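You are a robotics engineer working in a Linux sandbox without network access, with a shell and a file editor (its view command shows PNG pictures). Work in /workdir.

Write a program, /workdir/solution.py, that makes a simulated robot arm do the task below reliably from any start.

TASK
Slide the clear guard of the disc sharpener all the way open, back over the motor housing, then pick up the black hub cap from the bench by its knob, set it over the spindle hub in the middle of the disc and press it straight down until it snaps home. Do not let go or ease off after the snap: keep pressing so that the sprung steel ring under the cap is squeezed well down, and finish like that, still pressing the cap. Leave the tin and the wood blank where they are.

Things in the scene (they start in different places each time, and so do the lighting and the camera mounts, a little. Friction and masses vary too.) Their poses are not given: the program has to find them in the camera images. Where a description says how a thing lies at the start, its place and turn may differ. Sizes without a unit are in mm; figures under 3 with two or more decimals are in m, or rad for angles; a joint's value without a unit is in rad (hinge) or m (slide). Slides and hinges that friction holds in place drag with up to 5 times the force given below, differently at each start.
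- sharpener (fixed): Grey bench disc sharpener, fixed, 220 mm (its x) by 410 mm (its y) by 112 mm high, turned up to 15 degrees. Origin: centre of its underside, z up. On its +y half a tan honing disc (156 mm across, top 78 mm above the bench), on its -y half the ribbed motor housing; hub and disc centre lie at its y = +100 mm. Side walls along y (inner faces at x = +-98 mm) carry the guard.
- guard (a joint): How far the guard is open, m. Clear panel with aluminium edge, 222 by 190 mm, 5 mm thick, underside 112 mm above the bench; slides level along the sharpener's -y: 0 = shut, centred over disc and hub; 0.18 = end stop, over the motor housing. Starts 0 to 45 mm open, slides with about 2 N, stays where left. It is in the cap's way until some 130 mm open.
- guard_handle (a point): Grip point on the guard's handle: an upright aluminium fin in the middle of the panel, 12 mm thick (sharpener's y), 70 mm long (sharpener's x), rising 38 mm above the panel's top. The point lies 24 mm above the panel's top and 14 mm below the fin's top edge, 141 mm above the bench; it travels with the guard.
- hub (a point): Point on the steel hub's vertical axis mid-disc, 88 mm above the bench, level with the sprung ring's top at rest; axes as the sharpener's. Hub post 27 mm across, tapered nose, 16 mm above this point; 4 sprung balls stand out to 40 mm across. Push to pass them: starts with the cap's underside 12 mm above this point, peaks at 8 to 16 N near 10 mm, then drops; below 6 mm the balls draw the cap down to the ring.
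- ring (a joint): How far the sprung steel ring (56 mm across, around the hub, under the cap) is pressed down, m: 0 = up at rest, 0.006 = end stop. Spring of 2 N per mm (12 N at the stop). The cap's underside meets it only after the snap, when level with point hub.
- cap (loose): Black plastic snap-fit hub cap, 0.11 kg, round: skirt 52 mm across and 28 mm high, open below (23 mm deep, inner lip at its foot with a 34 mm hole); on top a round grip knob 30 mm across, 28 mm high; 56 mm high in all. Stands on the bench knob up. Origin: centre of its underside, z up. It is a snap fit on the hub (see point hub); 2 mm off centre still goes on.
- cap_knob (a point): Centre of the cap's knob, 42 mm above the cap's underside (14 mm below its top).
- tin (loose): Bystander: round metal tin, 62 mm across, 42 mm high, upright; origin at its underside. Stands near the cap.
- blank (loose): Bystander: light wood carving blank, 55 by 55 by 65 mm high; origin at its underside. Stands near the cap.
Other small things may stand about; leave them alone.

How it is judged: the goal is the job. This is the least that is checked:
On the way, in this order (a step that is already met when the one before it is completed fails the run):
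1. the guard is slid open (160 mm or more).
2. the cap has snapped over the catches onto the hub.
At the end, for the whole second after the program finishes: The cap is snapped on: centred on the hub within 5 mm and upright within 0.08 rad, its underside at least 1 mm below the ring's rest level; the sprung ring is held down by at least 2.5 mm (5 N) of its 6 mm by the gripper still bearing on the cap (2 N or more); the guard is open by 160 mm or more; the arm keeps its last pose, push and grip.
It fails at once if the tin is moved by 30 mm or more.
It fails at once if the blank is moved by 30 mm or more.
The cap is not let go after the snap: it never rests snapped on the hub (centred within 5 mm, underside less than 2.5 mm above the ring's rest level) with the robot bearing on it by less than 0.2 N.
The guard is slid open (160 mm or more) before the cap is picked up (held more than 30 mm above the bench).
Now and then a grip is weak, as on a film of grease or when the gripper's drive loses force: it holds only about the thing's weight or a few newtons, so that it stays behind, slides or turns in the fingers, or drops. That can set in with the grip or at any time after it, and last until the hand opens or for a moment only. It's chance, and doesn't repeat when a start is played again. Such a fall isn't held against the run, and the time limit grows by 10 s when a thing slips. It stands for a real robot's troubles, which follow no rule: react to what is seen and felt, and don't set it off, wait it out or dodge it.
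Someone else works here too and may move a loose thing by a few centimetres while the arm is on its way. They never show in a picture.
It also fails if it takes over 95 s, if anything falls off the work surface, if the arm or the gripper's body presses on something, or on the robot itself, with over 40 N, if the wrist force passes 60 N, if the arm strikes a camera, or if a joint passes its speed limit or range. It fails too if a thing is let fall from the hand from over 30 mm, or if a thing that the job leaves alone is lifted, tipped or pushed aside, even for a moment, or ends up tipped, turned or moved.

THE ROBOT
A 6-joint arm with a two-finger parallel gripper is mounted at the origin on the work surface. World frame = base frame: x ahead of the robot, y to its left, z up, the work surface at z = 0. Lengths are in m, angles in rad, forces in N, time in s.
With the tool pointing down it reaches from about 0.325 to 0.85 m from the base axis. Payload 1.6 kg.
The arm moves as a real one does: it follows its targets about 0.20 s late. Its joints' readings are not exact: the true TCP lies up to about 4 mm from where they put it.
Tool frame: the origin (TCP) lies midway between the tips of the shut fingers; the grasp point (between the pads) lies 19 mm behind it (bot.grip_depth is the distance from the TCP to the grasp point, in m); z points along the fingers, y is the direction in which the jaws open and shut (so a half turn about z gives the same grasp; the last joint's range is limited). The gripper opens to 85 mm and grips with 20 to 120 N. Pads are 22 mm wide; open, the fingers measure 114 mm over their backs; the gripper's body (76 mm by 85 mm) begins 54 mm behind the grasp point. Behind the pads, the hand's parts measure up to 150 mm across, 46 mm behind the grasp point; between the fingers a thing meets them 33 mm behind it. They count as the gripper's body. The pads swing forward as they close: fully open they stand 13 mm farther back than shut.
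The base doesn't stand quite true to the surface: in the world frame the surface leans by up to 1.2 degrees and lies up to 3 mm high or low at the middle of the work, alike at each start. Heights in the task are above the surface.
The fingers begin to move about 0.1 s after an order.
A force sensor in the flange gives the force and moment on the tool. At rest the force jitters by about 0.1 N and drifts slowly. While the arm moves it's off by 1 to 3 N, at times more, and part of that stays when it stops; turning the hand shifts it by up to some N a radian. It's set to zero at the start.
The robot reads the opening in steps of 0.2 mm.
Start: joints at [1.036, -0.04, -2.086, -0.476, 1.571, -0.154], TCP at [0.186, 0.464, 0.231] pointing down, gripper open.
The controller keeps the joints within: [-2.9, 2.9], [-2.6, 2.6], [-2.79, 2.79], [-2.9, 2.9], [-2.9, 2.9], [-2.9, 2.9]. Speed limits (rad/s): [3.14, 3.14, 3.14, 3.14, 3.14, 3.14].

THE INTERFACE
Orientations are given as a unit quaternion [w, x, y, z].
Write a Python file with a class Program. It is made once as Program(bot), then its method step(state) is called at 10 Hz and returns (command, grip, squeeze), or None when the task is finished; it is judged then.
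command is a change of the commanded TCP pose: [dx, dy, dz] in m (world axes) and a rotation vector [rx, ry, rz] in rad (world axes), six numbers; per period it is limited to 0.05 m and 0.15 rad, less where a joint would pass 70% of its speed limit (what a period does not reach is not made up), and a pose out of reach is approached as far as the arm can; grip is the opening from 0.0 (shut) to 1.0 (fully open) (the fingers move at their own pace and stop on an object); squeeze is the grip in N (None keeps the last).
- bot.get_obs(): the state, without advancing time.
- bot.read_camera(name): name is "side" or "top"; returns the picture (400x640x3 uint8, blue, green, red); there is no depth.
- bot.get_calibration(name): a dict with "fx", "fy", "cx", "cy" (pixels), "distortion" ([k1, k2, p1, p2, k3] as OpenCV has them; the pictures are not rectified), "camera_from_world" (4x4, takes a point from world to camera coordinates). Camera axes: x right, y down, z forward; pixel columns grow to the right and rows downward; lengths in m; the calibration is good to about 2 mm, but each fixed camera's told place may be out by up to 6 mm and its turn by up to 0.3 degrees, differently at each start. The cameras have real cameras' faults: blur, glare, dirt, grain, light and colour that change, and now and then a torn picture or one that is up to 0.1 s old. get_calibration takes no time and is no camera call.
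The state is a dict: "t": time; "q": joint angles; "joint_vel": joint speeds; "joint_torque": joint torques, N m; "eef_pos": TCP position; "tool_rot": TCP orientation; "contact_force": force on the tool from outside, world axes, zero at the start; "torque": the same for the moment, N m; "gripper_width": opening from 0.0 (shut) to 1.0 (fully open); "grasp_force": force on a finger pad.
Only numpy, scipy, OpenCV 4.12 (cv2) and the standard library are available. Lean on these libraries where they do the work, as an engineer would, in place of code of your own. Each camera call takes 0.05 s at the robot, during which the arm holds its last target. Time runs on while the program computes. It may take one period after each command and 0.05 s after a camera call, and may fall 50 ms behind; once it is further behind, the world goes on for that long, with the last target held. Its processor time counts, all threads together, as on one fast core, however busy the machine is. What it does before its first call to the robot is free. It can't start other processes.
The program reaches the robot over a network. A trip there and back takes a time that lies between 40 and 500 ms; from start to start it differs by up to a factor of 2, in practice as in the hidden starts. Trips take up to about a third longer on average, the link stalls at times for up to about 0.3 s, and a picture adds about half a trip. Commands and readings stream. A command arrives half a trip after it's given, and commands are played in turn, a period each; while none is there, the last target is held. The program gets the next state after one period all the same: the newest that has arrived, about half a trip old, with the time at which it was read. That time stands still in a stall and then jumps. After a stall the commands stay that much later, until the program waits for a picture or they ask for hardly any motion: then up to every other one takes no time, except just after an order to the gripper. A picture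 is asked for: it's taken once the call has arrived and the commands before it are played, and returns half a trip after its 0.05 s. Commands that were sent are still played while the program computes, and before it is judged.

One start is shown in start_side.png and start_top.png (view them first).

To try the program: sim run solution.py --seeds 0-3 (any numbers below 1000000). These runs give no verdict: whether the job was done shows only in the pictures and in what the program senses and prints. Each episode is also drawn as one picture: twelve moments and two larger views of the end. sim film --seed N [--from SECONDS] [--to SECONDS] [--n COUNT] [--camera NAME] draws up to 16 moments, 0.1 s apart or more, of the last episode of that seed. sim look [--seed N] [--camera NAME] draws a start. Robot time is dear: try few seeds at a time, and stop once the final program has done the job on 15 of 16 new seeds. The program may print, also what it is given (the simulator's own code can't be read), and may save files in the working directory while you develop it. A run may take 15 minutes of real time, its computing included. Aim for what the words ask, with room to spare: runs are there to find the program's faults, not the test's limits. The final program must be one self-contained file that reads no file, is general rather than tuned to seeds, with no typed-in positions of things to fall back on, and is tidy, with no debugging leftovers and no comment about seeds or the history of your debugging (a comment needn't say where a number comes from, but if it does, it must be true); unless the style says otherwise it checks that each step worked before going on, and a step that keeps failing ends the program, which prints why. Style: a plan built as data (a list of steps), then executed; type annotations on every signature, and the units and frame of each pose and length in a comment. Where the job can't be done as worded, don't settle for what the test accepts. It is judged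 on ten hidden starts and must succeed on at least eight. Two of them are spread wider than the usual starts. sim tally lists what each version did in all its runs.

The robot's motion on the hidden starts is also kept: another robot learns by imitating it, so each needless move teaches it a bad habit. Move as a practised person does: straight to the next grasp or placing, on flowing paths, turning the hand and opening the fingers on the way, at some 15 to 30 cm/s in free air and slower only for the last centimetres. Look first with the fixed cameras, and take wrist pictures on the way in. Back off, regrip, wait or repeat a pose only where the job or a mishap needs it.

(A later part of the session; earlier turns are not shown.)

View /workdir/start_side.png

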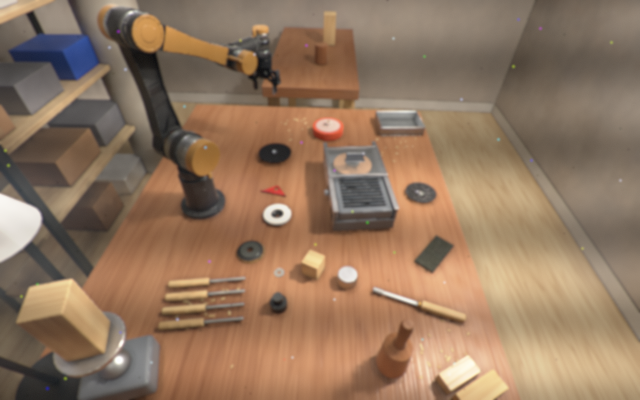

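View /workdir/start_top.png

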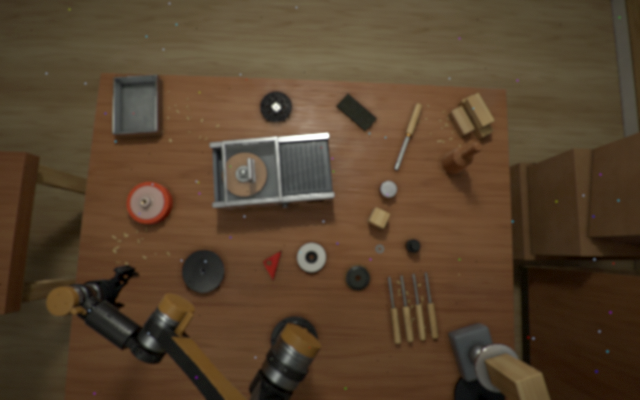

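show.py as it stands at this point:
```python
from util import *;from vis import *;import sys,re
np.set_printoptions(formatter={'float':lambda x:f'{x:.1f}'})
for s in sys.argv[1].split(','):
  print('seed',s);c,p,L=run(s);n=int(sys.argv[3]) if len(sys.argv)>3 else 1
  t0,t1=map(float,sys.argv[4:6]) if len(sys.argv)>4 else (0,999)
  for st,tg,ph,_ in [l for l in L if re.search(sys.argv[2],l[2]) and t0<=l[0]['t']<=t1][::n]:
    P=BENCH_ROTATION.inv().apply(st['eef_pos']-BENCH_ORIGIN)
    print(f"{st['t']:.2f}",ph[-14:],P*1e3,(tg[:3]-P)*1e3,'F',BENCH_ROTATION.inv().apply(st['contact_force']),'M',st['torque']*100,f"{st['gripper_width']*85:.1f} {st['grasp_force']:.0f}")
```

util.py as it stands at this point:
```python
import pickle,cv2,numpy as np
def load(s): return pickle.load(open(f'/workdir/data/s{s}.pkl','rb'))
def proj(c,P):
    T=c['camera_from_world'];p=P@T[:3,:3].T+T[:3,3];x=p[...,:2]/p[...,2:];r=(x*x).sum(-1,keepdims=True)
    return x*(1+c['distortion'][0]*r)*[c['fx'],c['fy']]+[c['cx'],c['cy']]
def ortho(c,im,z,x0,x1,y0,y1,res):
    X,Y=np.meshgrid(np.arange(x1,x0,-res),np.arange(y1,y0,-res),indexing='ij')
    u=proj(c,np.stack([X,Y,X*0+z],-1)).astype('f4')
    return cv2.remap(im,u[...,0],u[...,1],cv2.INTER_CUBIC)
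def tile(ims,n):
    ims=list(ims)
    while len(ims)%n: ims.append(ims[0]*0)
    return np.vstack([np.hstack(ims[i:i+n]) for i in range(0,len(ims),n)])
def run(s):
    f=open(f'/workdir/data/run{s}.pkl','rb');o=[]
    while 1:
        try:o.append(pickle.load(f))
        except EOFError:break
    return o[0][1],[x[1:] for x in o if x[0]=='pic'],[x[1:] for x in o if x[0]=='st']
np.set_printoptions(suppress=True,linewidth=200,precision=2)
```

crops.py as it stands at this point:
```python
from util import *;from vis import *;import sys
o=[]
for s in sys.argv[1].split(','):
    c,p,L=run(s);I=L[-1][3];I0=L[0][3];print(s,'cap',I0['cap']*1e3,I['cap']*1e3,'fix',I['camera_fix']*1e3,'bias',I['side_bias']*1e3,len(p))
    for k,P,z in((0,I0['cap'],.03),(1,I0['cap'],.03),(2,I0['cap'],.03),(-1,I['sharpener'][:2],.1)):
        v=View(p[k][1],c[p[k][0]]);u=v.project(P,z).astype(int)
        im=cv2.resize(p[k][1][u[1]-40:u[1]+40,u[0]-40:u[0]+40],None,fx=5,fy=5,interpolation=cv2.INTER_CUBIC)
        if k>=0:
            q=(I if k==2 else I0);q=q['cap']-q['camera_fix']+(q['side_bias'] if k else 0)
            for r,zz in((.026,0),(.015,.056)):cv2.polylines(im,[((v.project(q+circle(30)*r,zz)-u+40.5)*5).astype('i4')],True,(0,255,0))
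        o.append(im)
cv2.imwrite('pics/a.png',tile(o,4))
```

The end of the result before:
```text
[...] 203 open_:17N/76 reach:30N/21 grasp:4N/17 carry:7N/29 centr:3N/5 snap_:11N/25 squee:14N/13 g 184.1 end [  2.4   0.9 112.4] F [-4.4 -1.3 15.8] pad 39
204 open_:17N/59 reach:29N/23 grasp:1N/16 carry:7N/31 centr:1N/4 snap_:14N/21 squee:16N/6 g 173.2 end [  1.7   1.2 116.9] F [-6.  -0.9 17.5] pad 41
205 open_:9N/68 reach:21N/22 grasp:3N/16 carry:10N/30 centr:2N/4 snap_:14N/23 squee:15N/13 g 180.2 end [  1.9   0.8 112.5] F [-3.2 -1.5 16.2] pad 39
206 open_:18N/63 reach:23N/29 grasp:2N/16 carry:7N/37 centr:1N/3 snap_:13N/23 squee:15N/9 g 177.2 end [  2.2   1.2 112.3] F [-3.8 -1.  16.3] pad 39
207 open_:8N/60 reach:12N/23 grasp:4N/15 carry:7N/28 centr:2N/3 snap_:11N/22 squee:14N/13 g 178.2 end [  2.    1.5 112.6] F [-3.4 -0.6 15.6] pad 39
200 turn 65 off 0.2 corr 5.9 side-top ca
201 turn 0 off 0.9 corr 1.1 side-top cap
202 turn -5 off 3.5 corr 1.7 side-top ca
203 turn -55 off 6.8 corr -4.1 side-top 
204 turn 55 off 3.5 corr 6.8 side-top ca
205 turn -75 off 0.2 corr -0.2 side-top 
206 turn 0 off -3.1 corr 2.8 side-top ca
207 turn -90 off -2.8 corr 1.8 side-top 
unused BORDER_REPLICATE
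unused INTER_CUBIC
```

```bash
cd /workdir; python3 show.py 204 'grasp' 1 | tail -3| cut -c1-135; python3 show.py 204 'carry' 3 | cut -c1-135; python3 show.py 204,201 'snap|squee' 1 | cut -c1-135; cp $(ls -t pics/film_*_204.png | tail -1) pics/b.png
```

View /workdir/pics/b.png

```text
10.61 grasp_cap/hold [534.1 -268.4 31.1] [0.0 -0.4 -1.1] F [0.2 0.0 0.7] M [-2.0 0.4 -0.0] 60.0 0
10.70 grasp_cap/hold [534.1 -268.5 30.5] [-0.0 -0.3 -0.5] F [0.6 0.2 0.6] M [-2.5 -0.9 -0.2] 58.7 0
10.80 grasp_cap/hold [534.2 -268.6 30.2] [-0.0 -0.2 -0.2] F [0.4 -0.1 0.6] M [-1.8 -3.0 0.6] 44.4 0
seed 204
10.91 carry_cap [534.3 -268.6 30.3] [-0.2 -0.2 3.0] F [-2.3 1.5 7.4] M [26.1 38.0 0.7] 28.6 41
11.21 carry_cap [534.4 -268.7 30.3] [-0.2 -0.1 47.3] F [0.9 -0.3 3.0] M [6.1 -9.8 -0.7] 28.6 40
11.51 carry_cap [532.7 -268.0 35.9] [4.1 29.1 110.8] F [-0.1 -0.7 -1.6] M [-3.2 0.2 -0.8] 28.6 40
11.81 carry_cap [532.3 -267.3 85.5] [10.8 103.0 97.7] F [-0.1 0.3 -1.4] M [-1.0 -3.4 0.9] 28.6 40
12.11 carry_cap [536.8 -231.8 148.9] [13.3 146.7 59.6] F [0.2 -2.0 -0.2] M [-7.9 -0.5 -0.3] 28.6 40
12.41 carry_cap [543.7 -158.7 185.6] [13.5 156.4 29.4] F [1.0 0.1 -0.9] M [-1.4 -2.9 0.2] 28.6 40
12.70 carry_cap [549.8 -80.9 206.5] [14.7 161.9 8.5] F [-0.0 -0.7 -1.2] M [-2.4 2.9 -0.2] 28.6 40
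12.99 carry_cap [556.9 -0.6 213.6] [14.8 164.9 1.4] F [-0.5 0.4 0.5] M [-1.9 1.7 -2.4] 28.6 40
13.30 carry_cap [564.8 84.4 214.5] [13.8 159.1 -6.0] F [-0.6 0.1 -1.2] M [-0.9 4.6 -0.3] 28.6 40
13.61 carry_cap [572.8 169.4 214.6] [7.8 97.8 -47.8] F [-0.7 0.1 -0.5] M [1.5 1.4 0.3] 28.6 40
13.91 carry_cap [578.0 243.4 202.8] [2.6 23.8 -62.8] F [-0.1 0.9 -0.9] M [7.2 1.1 -0.1] 28.6 40
seed 204
14.72 snap_cap [580.8 266.8 140.4] [-4.8 -0.0 -1.4] F [0.1 -0.1 -0.9] M [0.1 0.6 -0.3] 28.4 42
14.80 snap_cap [580.4 267.2 140.1] [-4.4 -0.5 -2.1] F [0.4 -0.2 -0.6] M [1.4 1.1 -0.7] 28.4 42
14.93 snap_cap [578.4 267.2 138.3] [-2.4 -0.4 -1.3] F [-0.2 -0.2 -1.3] M [-1.4 2.8 0.6] 28.4 42
15.03 snap_cap [576.7 267.1 138.2] [-0.7 -0.3 -2.2] F [0.3 -0.1 -0.6] M [0.6 0.1 0.8] 28.4 42
15.09 snap_cap [576.3 267.1 138.2] [-0.3 -0.3 -3.2] F [0.6 0.6 -0.9] M [1.6 -1.8 -0.1] 28.4 42
15.22 snap_cap [575.9 267.1 137.9] [0.1 -0.3 -3.9] F [0.6 0.8 -1.0] M [3.5 -0.7 0.8] 28.4 42
15.32 snap_cap [575.9 267.1 137.8] [0.1 -0.3 -4.8] F [0.5 0.6 -1.0] M [0.2 -1.1 0.9] 28.4 42
15.43 snap_cap [576.1 267.2 137.9] [-0.1 -0.4 -5.9] F [0.4 0.6 -0.6] M [1.3 -2.6 0.5] 28.4 42
15.52 snap_cap [576.0 267.1 136.8] [-0.0 -0.4 -5.8] F [-0.1 0.4 -0.7] M [1.5 3.0 0.2] 28.4 42
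15.62 snap_cap [575.9 267.2 135.3] [0.1 -0.4 -5.3] F [0.5 -0.0 0.7] M [-0.6 1.1 1.9] 28.4 42
15.72 snap_cap [576.2 267.6 134.7] [-0.3 -0.9 -5.7] F [-0.1 0.1 3.9] M [8.3 11.9 1.0] 28.4 42
15.82 snap_cap [576.5 268.0 134.3] [-0.5 -1.3 -6.3] F [-0.6 -0.3 7.5] M [-3.0 24.3 -0.1] 28.4 43
15.93 snap_cap [576.8 268.3 133.9] [-0.9 -1.5 -6.9] F [-0.9 -0.5 9.8] M [-11.3 41.4 0.1] 28.4 43
16.02 snap_cap [577.2 268.4 133.5] [-1.3 -1.6 -7.5] F [-1.6 -1.2 12.0] M [-24.8 57.1 -0.4] 28.4 43
16.12 snap_cap [577.4 268.5 133.0] [-1.6 -1.7 -8.0] F [-1.6 -1.6 13.4] M [-26.4 62.2 -0.6] 28.4 43
16.23 snap_cap [577.6 268.5 132.3] [-1.9 -1.8 -8.3] F [-2.9 -1.2 14.1] M [-29.6 83.2 -2.0] 28.4 43
16.32 snap_cap [576.5 268.5 130.0] [-0.9 -1.8 -7.0] F [-0.3 -0.1 -0.5] M [-14.0 47.6 -2.3] 28.4 41
16.43 snap_cap [574.8 268.3 126.3] [0.9 -1.5 -6.3] F [3.1 2.3 -5.0] M [51.7 -63.7 3.0] 28.3 42
16.52 snap_cap [574.3 268.1 124.4] [1.4 -1.3 -7.4] F [2.2 1.5 -4.9] M [26.7 -44.7 0.3] 28.3 41
16.62 snap_cap [574.4 268.0 123.7] [1.3 -1.2 -9.7] F [-0.3 0.9 -3.2] M [12.7 3.0 -2.1] 28.4 42
16.73 snap_cap [575.0 267.9 123.4] [0.7 -1.1 -10.0] F [-0.5 0.7 -0.8] M [4.9 7.3 -0.2] 28.4 42
16.82 squeeze_ring [575.7 267.5 122.1] [-0.0 -0.7 -8.7] F [-0.5 0.1 1.0] M [5.5 9.3 -0.2] 28.4 42
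16.90 squeeze_ring [576.1 267.4 120.6] [-0.4 -0.6 -7.2] F [-0.9 0.0 3.5] M [4.7 18.0 -0.4] 28.4 42
17.02 squeeze_ring [576.6 267.6 117.9] [-0.9 -0.8 -4.8] F [-2.0 -0.5 9.2] M [-2.5 41.1 -0.3] 28.4 43
17.12 squeeze_ring [577.1 267.7 116.9] [-1.5 -0.9 -3.9] F [-4.2 -0.8 13.5] M [-17.5 73.2 -0.9] 28.4 43
17.23 squeeze_ring [577.5 267.9 116.9] [-2.1 -1.1 -3.9] F [-4.7 -0.6 14.9] M [-23.9 92.5 -0.6] 28.4 43
17.32 squeeze_ring [577.6 268.0 116.9] [-2.4 -1.2 -3.9] F [-4.9 -1.0 15.9] M [-26.6 100.4 -1.4] 28.4 44
seed 201
16.43 snap_cap [596.2 235.6 140.1] [-2.4 -0.7 -1.1] F [2.1 -0.4 -0.6] M [2.6 8.0 -3.7] 28.6 40
16.53 snap_cap [596.0 235.6 139.7] [-2.1 -0.7 -1.7] F [2.0 -0.5 -0.9] M [1.5 5.9 -3.0] 28.6 40
16.63 snap_cap [595.0 235.4 138.7] [-1.1 -0.5 -1.7] F [2.4 0.2 -0.5] M [0.8 7.4 -2.6] 28.6 40
16.73 snap_cap [594.0 235.2 137.9] [-0.1 -0.3 -1.9] F [2.3 -0.3 -1.0] M [2.1 7.3 -3.5] 28.6 40
16.83 snap_cap [593.7 235.1 137.8] [0.2 -0.2 -2.8] F [2.1 -0.1 -0.6] M [2.2 6.0 -2.6] 28.6 40
16.93 snap_cap [593.7 235.1 137.7] [0.2 -0.2 -3.7] F [1.9 -0.3 -0.9] M [1.7 6.7 -2.8] 28.6 40
17.02 snap_cap [593.8 235.1 137.7] [0.1 -0.2 -4.7] F [2.1 -0.5 -1.2] M [2.5 5.3 -2.5] 28.6 40
17.12 snap_cap [593.9 235.2 137.8] [-0.1 -0.3 -5.8] F [2.2 -0.3 -0.8] M [-1.6 6.4 -3.8] 28.6 40
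17.23 snap_cap [594.0 235.1 136.8] [-0.1 -0.3 -5.8] F [2.3 -0.4 -0.8] M [0.7 6.2 -3.3] 28.6 40
17.33 snap_cap [593.8 235.1 135.2] [0.1 -0.3 -5.2] F [1.8 -0.6 -0.7] M [2.1 5.5 -2.3] 28.6 40
17.43 snap_cap [593.8 235.1 134.0] [0.1 -0.2 -5.0] F [1.3 -0.1 -1.0] M [-1.0 3.9 -1.9] 28.6 40
17.53 snap_cap [593.7 235.1 132.6] [0.2 -0.2 -4.6] F [1.6 0.1 -1.1] M [2.2 6.3 -2.4] 28.6 40
17.62 snap_cap [593.7 235.1 131.6] [0.2 -0.2 -4.6] F [1.8 -0.8 -0.7] M [3.0 5.5 -1.9] 28.6 40
17.73 snap_cap [593.9 235.2 130.8] [0.0 -0.3 -4.8] F [1.9 -1.1 1.0] M [2.2 8.8 -3.4] 28.6 40
17.83 snap_cap [594.1 235.4 130.1] [-0.2 -0.5 -5.1] F [1.6 -0.4 2.4] M [10.6 6.4 -3.1] 28.6 40
17.93 snap_cap [594.4 235.5 129.6] [-0.5 -0.6 -5.6] F [1.6 -0.2 5.2] M [11.6 13.3 -2.1] 28.6 41
18.03 snap_cap [594.2 235.6 128.4] [-0.3 -0.7 -5.4] F [1.6 -0.3 4.4] M [10.1 9.3 -3.3] 28.6 42
18.13 snap_cap [594.0 235.6 127.1] [-0.1 -0.7 -5.1] F [1.4 -0.4 5.3] M [10.7 8.4 -3.4] 28.6 44
18.23 snap_cap [594.2 235.8 126.5] [-0.3 -0.9 -5.5] F [0.7 -0.6 8.0] M [-0.8 19.9 -2.9] 28.6 47
18.32 snap_cap [594.7 235.9 126.3] [-0.8 -1.0 -6.3] F [1.2 -0.9 10.5] M [-0.3 16.0 -2.7] 28.6 49
18.43 snap_cap [595.1 236.0 125.9] [-1.2 -1.1 -6.9] F [1.1 -0.7 12.0] M [1.2 8.1 -2.8] 28.6 50
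18.52 snap_cap [595.5 235.9 125.3] [-1.6 -1.1 -7.3] F [0.7 -0.8 13.3] M [-1.4 12.2 -1.4] 28.6 50
18.62 snap_cap [595.7 235.9 124.6] [-1.8 -1.0 -7.6] F [1.6 -0.3 12.8] M [6.0 -7.4 -2.8] 28.6 51
18.73 snap_cap [595.3 235.8 123.0] [-1.4 -0.9 -9.0] F [2.5 0.6 7.7] M [19.6 -20.7 -3.2] 28.6 48
18.83 snap_cap [592.6 235.8 118.4] [1.3 -0.9 -7.4] F [2.6 -0.0 -0.3] M [2.8 -9.4 -3.8] 28.6 41
18.93 snap_cap [592.9 235.8 117.7] [0.9 -0.9 -7.7] F [2.8 -0.0 0.4] M [6.6 -7.4 -2.6] 28.6 41
19.03 squeeze_ring [593.5 235.4 117.0] [0.4 -0.5 -7.0] F [2.3 -0.3 1.8] M [3.7 -1.3 -2.3] 28.6 41
19.12 squeeze_ring [593.9 235.1 115.4] [-0.0 -0.3 -6.1] F [2.5 0.0 2.4] M [12.2 -13.7 -2.8] 28.6 42
19.22 squeeze_ring [594.2 235.1 113.6] [-0.3 -0.2 -4.8] F [1.4 -0.6 5.0] M [6.8 8.1 -2.0] 28.6 42
19.32 squeeze_ring [594.1 235.1 111.7] [-0.3 -0.2 -3.4] F [2.0 -0.2 5.8] M [16.5 5.2 -2.0] 28.6 47
19.43 squeeze_ring [594.2 235.1 111.0] [-0.3 -0.2 -3.1] F [0.4 -0.4 7.4] M [4.9 31.9 -1.9] 28.6 48
19.53 squeeze_ring [594.3 235.1 110.5] [-0.5 -0.3 -3.0] F [0.4 -0.6 8.4] M [4.0 36.3 -2.8] 28.6 48
19.61 squeeze_ring [594.4 235.2 110.2] [-0.6 -0.3 -3.0] F [-0.1 -1.0 8.7] M [1.0 46.0 -1.5] 28.6 48
19.73 squeeze_ring [594.5 235.2 109.8] [-0.8 -0.3 -2.8] F [-0.6 -1.1 9.6] M [-1.5 49.4 -1.5] 28.6 48
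19.82 squeeze_ring [594.6 235.3 109.5] [-0.9 -0.4 -2.8] F [-0.1 -0.9 10.4] M [-3.4 51.0 -2.6] 28.6 49
19.92 squeeze_ring [594.7 235.3 109.3] [-1.0 -0.4 -2.7] F [-0.4 -0.8 11.6] M [-10.2 60.1 -4.1] 28.6 49
20.03 squeeze_ring [594.9 235.3 109.2] [-1.4 -0.4 -2.7] F [-1.4 -1.2 12.8] M [-15.2 69.8 -0.9] 28.6 50
20.12 squeeze_ring [595.1 235.3 109.3] [-1.6 -0.5 -2.8] F [-1.5 -1.4 13.2] M [-11.6 64.8 -3.1] 28.6 51
20.21 squeeze_ring [595.2 235.4 109.2] [-1.8 -0.5 -2.8] F [-1.5 -1.7 14.1] M [-16.5 70.8 -4.0] 28.6 51
```

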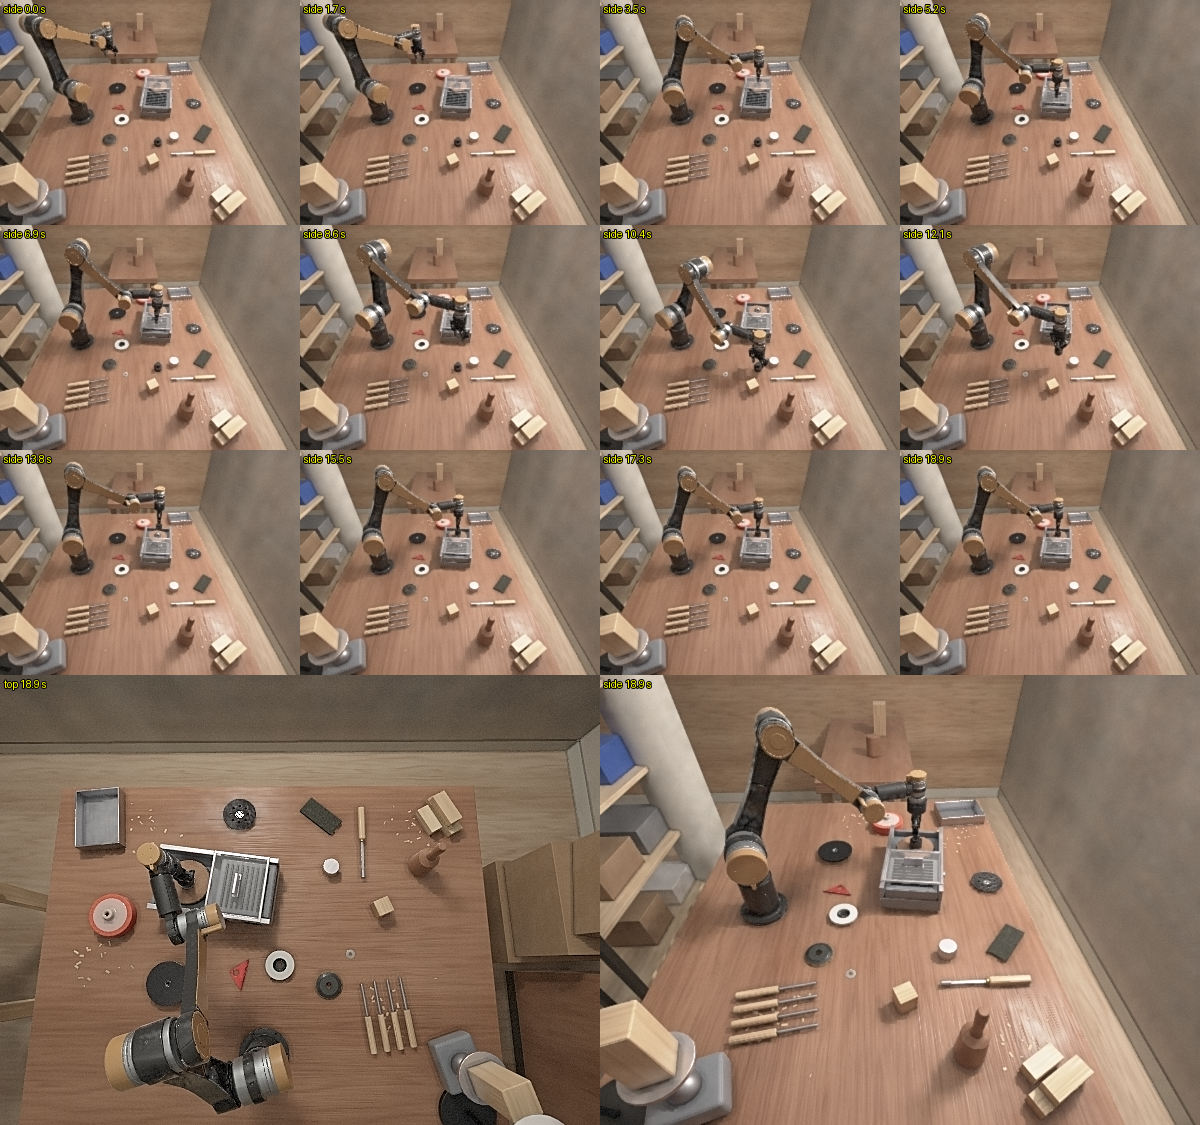

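```bash
cd /workdir; sim run solution.py --seeds 208-215 | grep -v -e drawn -e printed: | sed 's/(forces smoothed.*limit)//'; python3 - <<'E'
from util import *;import glob,ast
cv2.imwrite('pics/a.png',tile([cv2.resize(cv2.imread(glob.glob(f'pics/film_*_{s}.png')[0])[740:1100,780:1060],None,fx=1.6,fy=1.6) for s in range(208,216)],4))
t=ast.parse(open('solution.py').read())
print('unannotated',[f.name for f in ast.walk(t) if isinstance(f,ast.FunctionDef) and (f.returns is None or any(a.annotation is None and a.arg!='self' for a in f.args.args))])
E
grep -n -i -e seed -e 'open(' -e pickle solution.py; wc -l solution.py; sim tally | tail -8
```

View /workdir/pics/a.png

```text
seed 208: ran (18.87 s, 0.11 s of it while the program computed)
  peaks : {'wrist_N': 17.39, 'joint_speed': 0.22}
    Done: the cap is snapped on and pressed with 16 N.
seed 209: ran (19.56 s, 0.17 s of it while the program computed)
  peaks : {'wrist_N': 31.73, 'joint_speed': 0.24}
    Done: the cap is snapped on and pressed with 17 N.
seed 210: ran (21.05 s, 0.22 s of it while the program computed)
  peaks : {'wrist_N': 23.79, 'joint_speed': 0.18}; upsets: ['cap was moved 23 mm at 8.7 s']
    Done: the cap is snapped on and pressed with 17 N.
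seed 211: ran (19.4 s, 0.22 s of it while the program computed)
  peaks : {'wrist_N': 19.03, 'joint_speed': 0.33}; upsets: ['cap was moved 22 mm at 8.3 s']
    Done: the cap is snapped on and pressed with 17 N.
seed 212: ran (19.46 s, 0.15 s of it while the program computed)
  peaks : {'wrist_N': 19.94, 'joint_speed': 0.27}
    Done: the cap is snapped on and pressed with 16 N.
seed 213: ran (21.09 s, 0.33 s of it while the program computed)
  peaks : {'wrist_N': 28.3, 'joint_speed': 0.21}
    Done: the cap is snapped on and pressed with 26 N.
seed 214: ran (19.52 s, 0.23 s of it while the program computed)
  peaks : {'wrist_N': 17.22, 'joint_speed': 0.28}; upsets: ['cap was moved 24 mm at 8.0 s']
    Done: the cap is snapped on and pressed with 17 N.
seed 215: ran (22.44 s, 0.27 s of it while the program computed)
  peaks : {'wrist_N': 20.05, 'joint_speed': 0.19}; upsets: ['cap was moved 25 mm at 10.3 s']
    Done: the cap is snapped on and pressed with 18 N.
8 run
unannotated []
796 solution.py
version 6, dev.py: 10 runs, on seeds 5-14; peak wrist force 43 N, highest fall 0 mm, largest shift of a thing to be left alone 0 mm
version 7, dev.py: 8 runs, on seeds 7-14; peak wrist force 33 N, highest fall 0 mm, largest shift of a thing to be left alone 0 mm
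version 8, dev.py: 6 runs, on seeds 14-19; peak wrist force 36 N, highest fall 100 mm, largest shift of a thing to be left alone 9 mm
version 9, dev.py: 5 runs, on seeds 15-19; peak wrist force 61 N, highest fall 3 mm, largest shift of a thing to be left alone 0 mm
version 10, dev.py: 8 runs, on seeds 100-107; peak wrist force 26 N, highest fall 1 mm, largest shift of a thing to be left alone 0 mm
version 11, dev.py: 8 runs, on seeds 20-27; peak wrist force 24 N, highest fall 0 mm, largest shift of a thing to be left alone 0 mm
version 12, dev.py: 8 runs, on seeds 200-207; peak wrist force 29 N, highest fall 0 mm, largest shift of a thing to be left alone 0 mm
version 13, solution.py as it stands: 8 runs, on seeds 208-215; peak wrist force 32 N, highest fall 0 mm, largest shift of a thing to be left alone 0 mm
```

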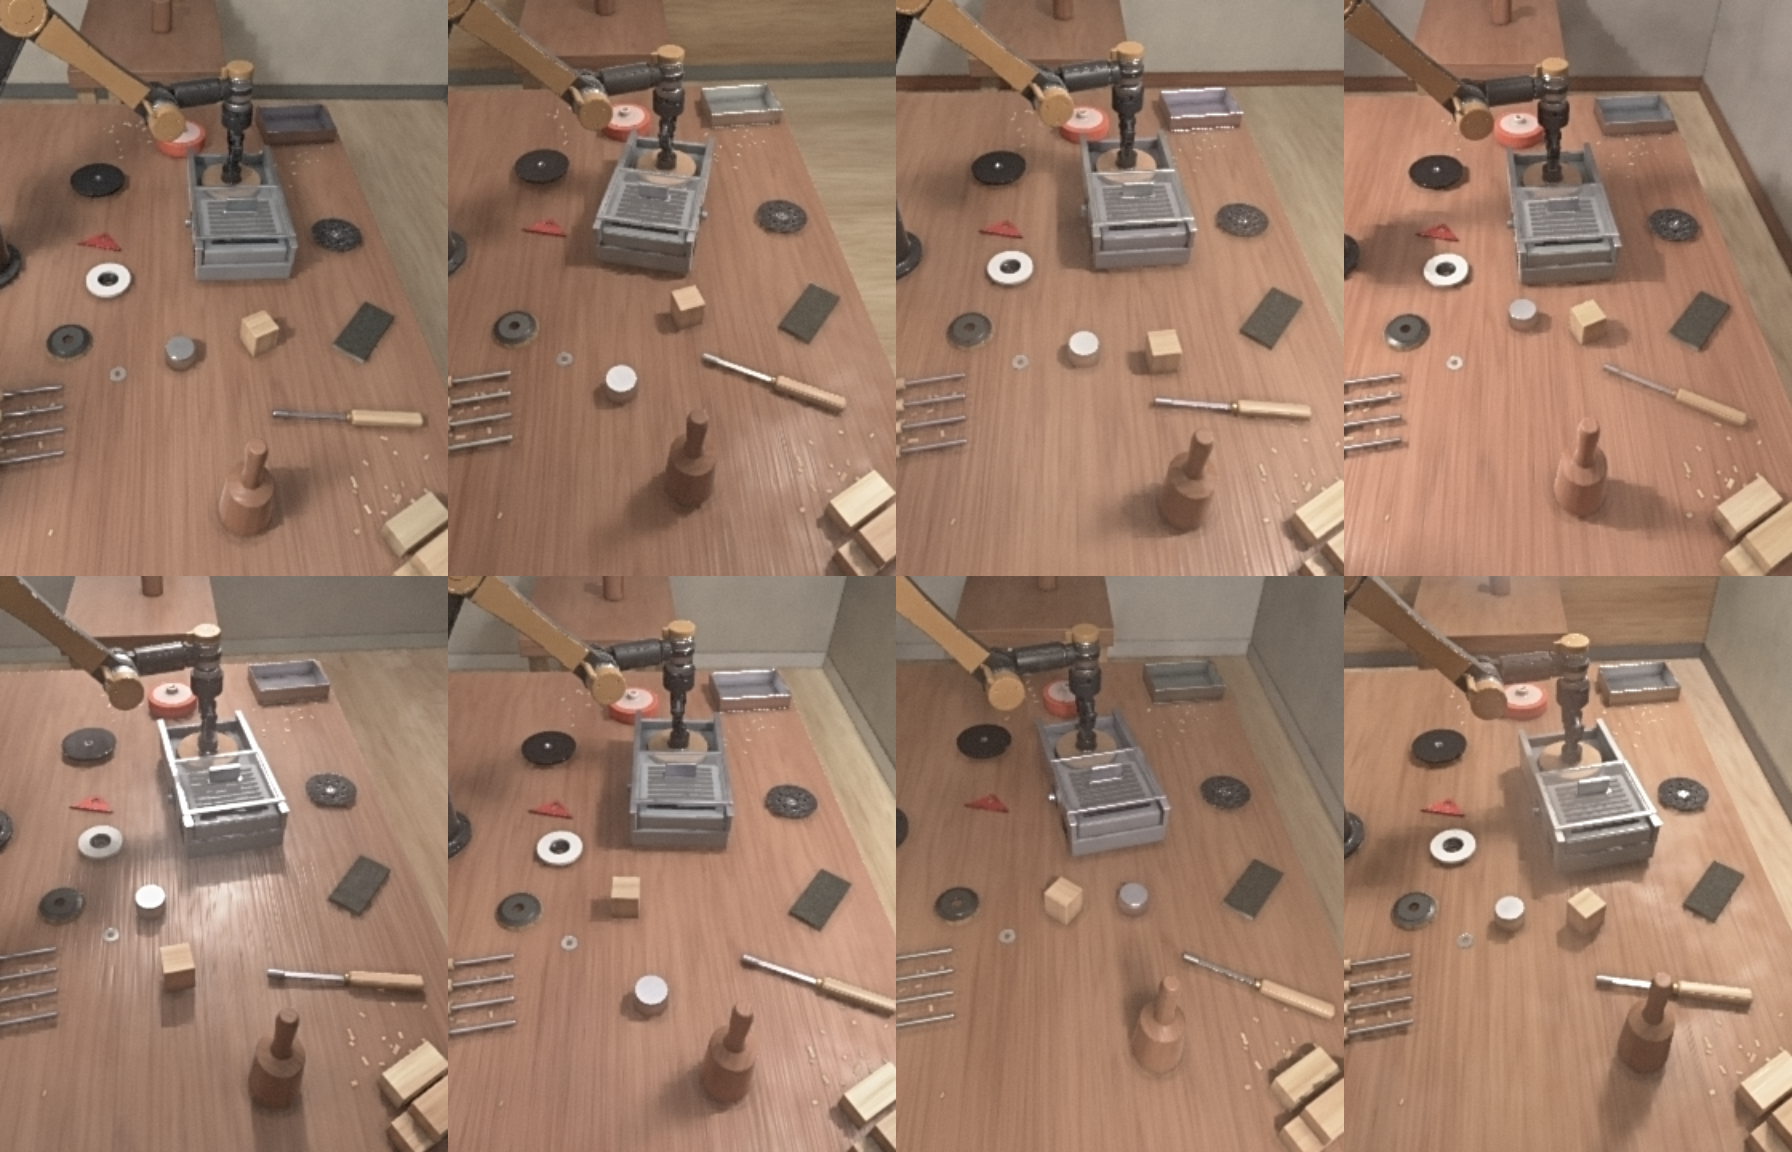

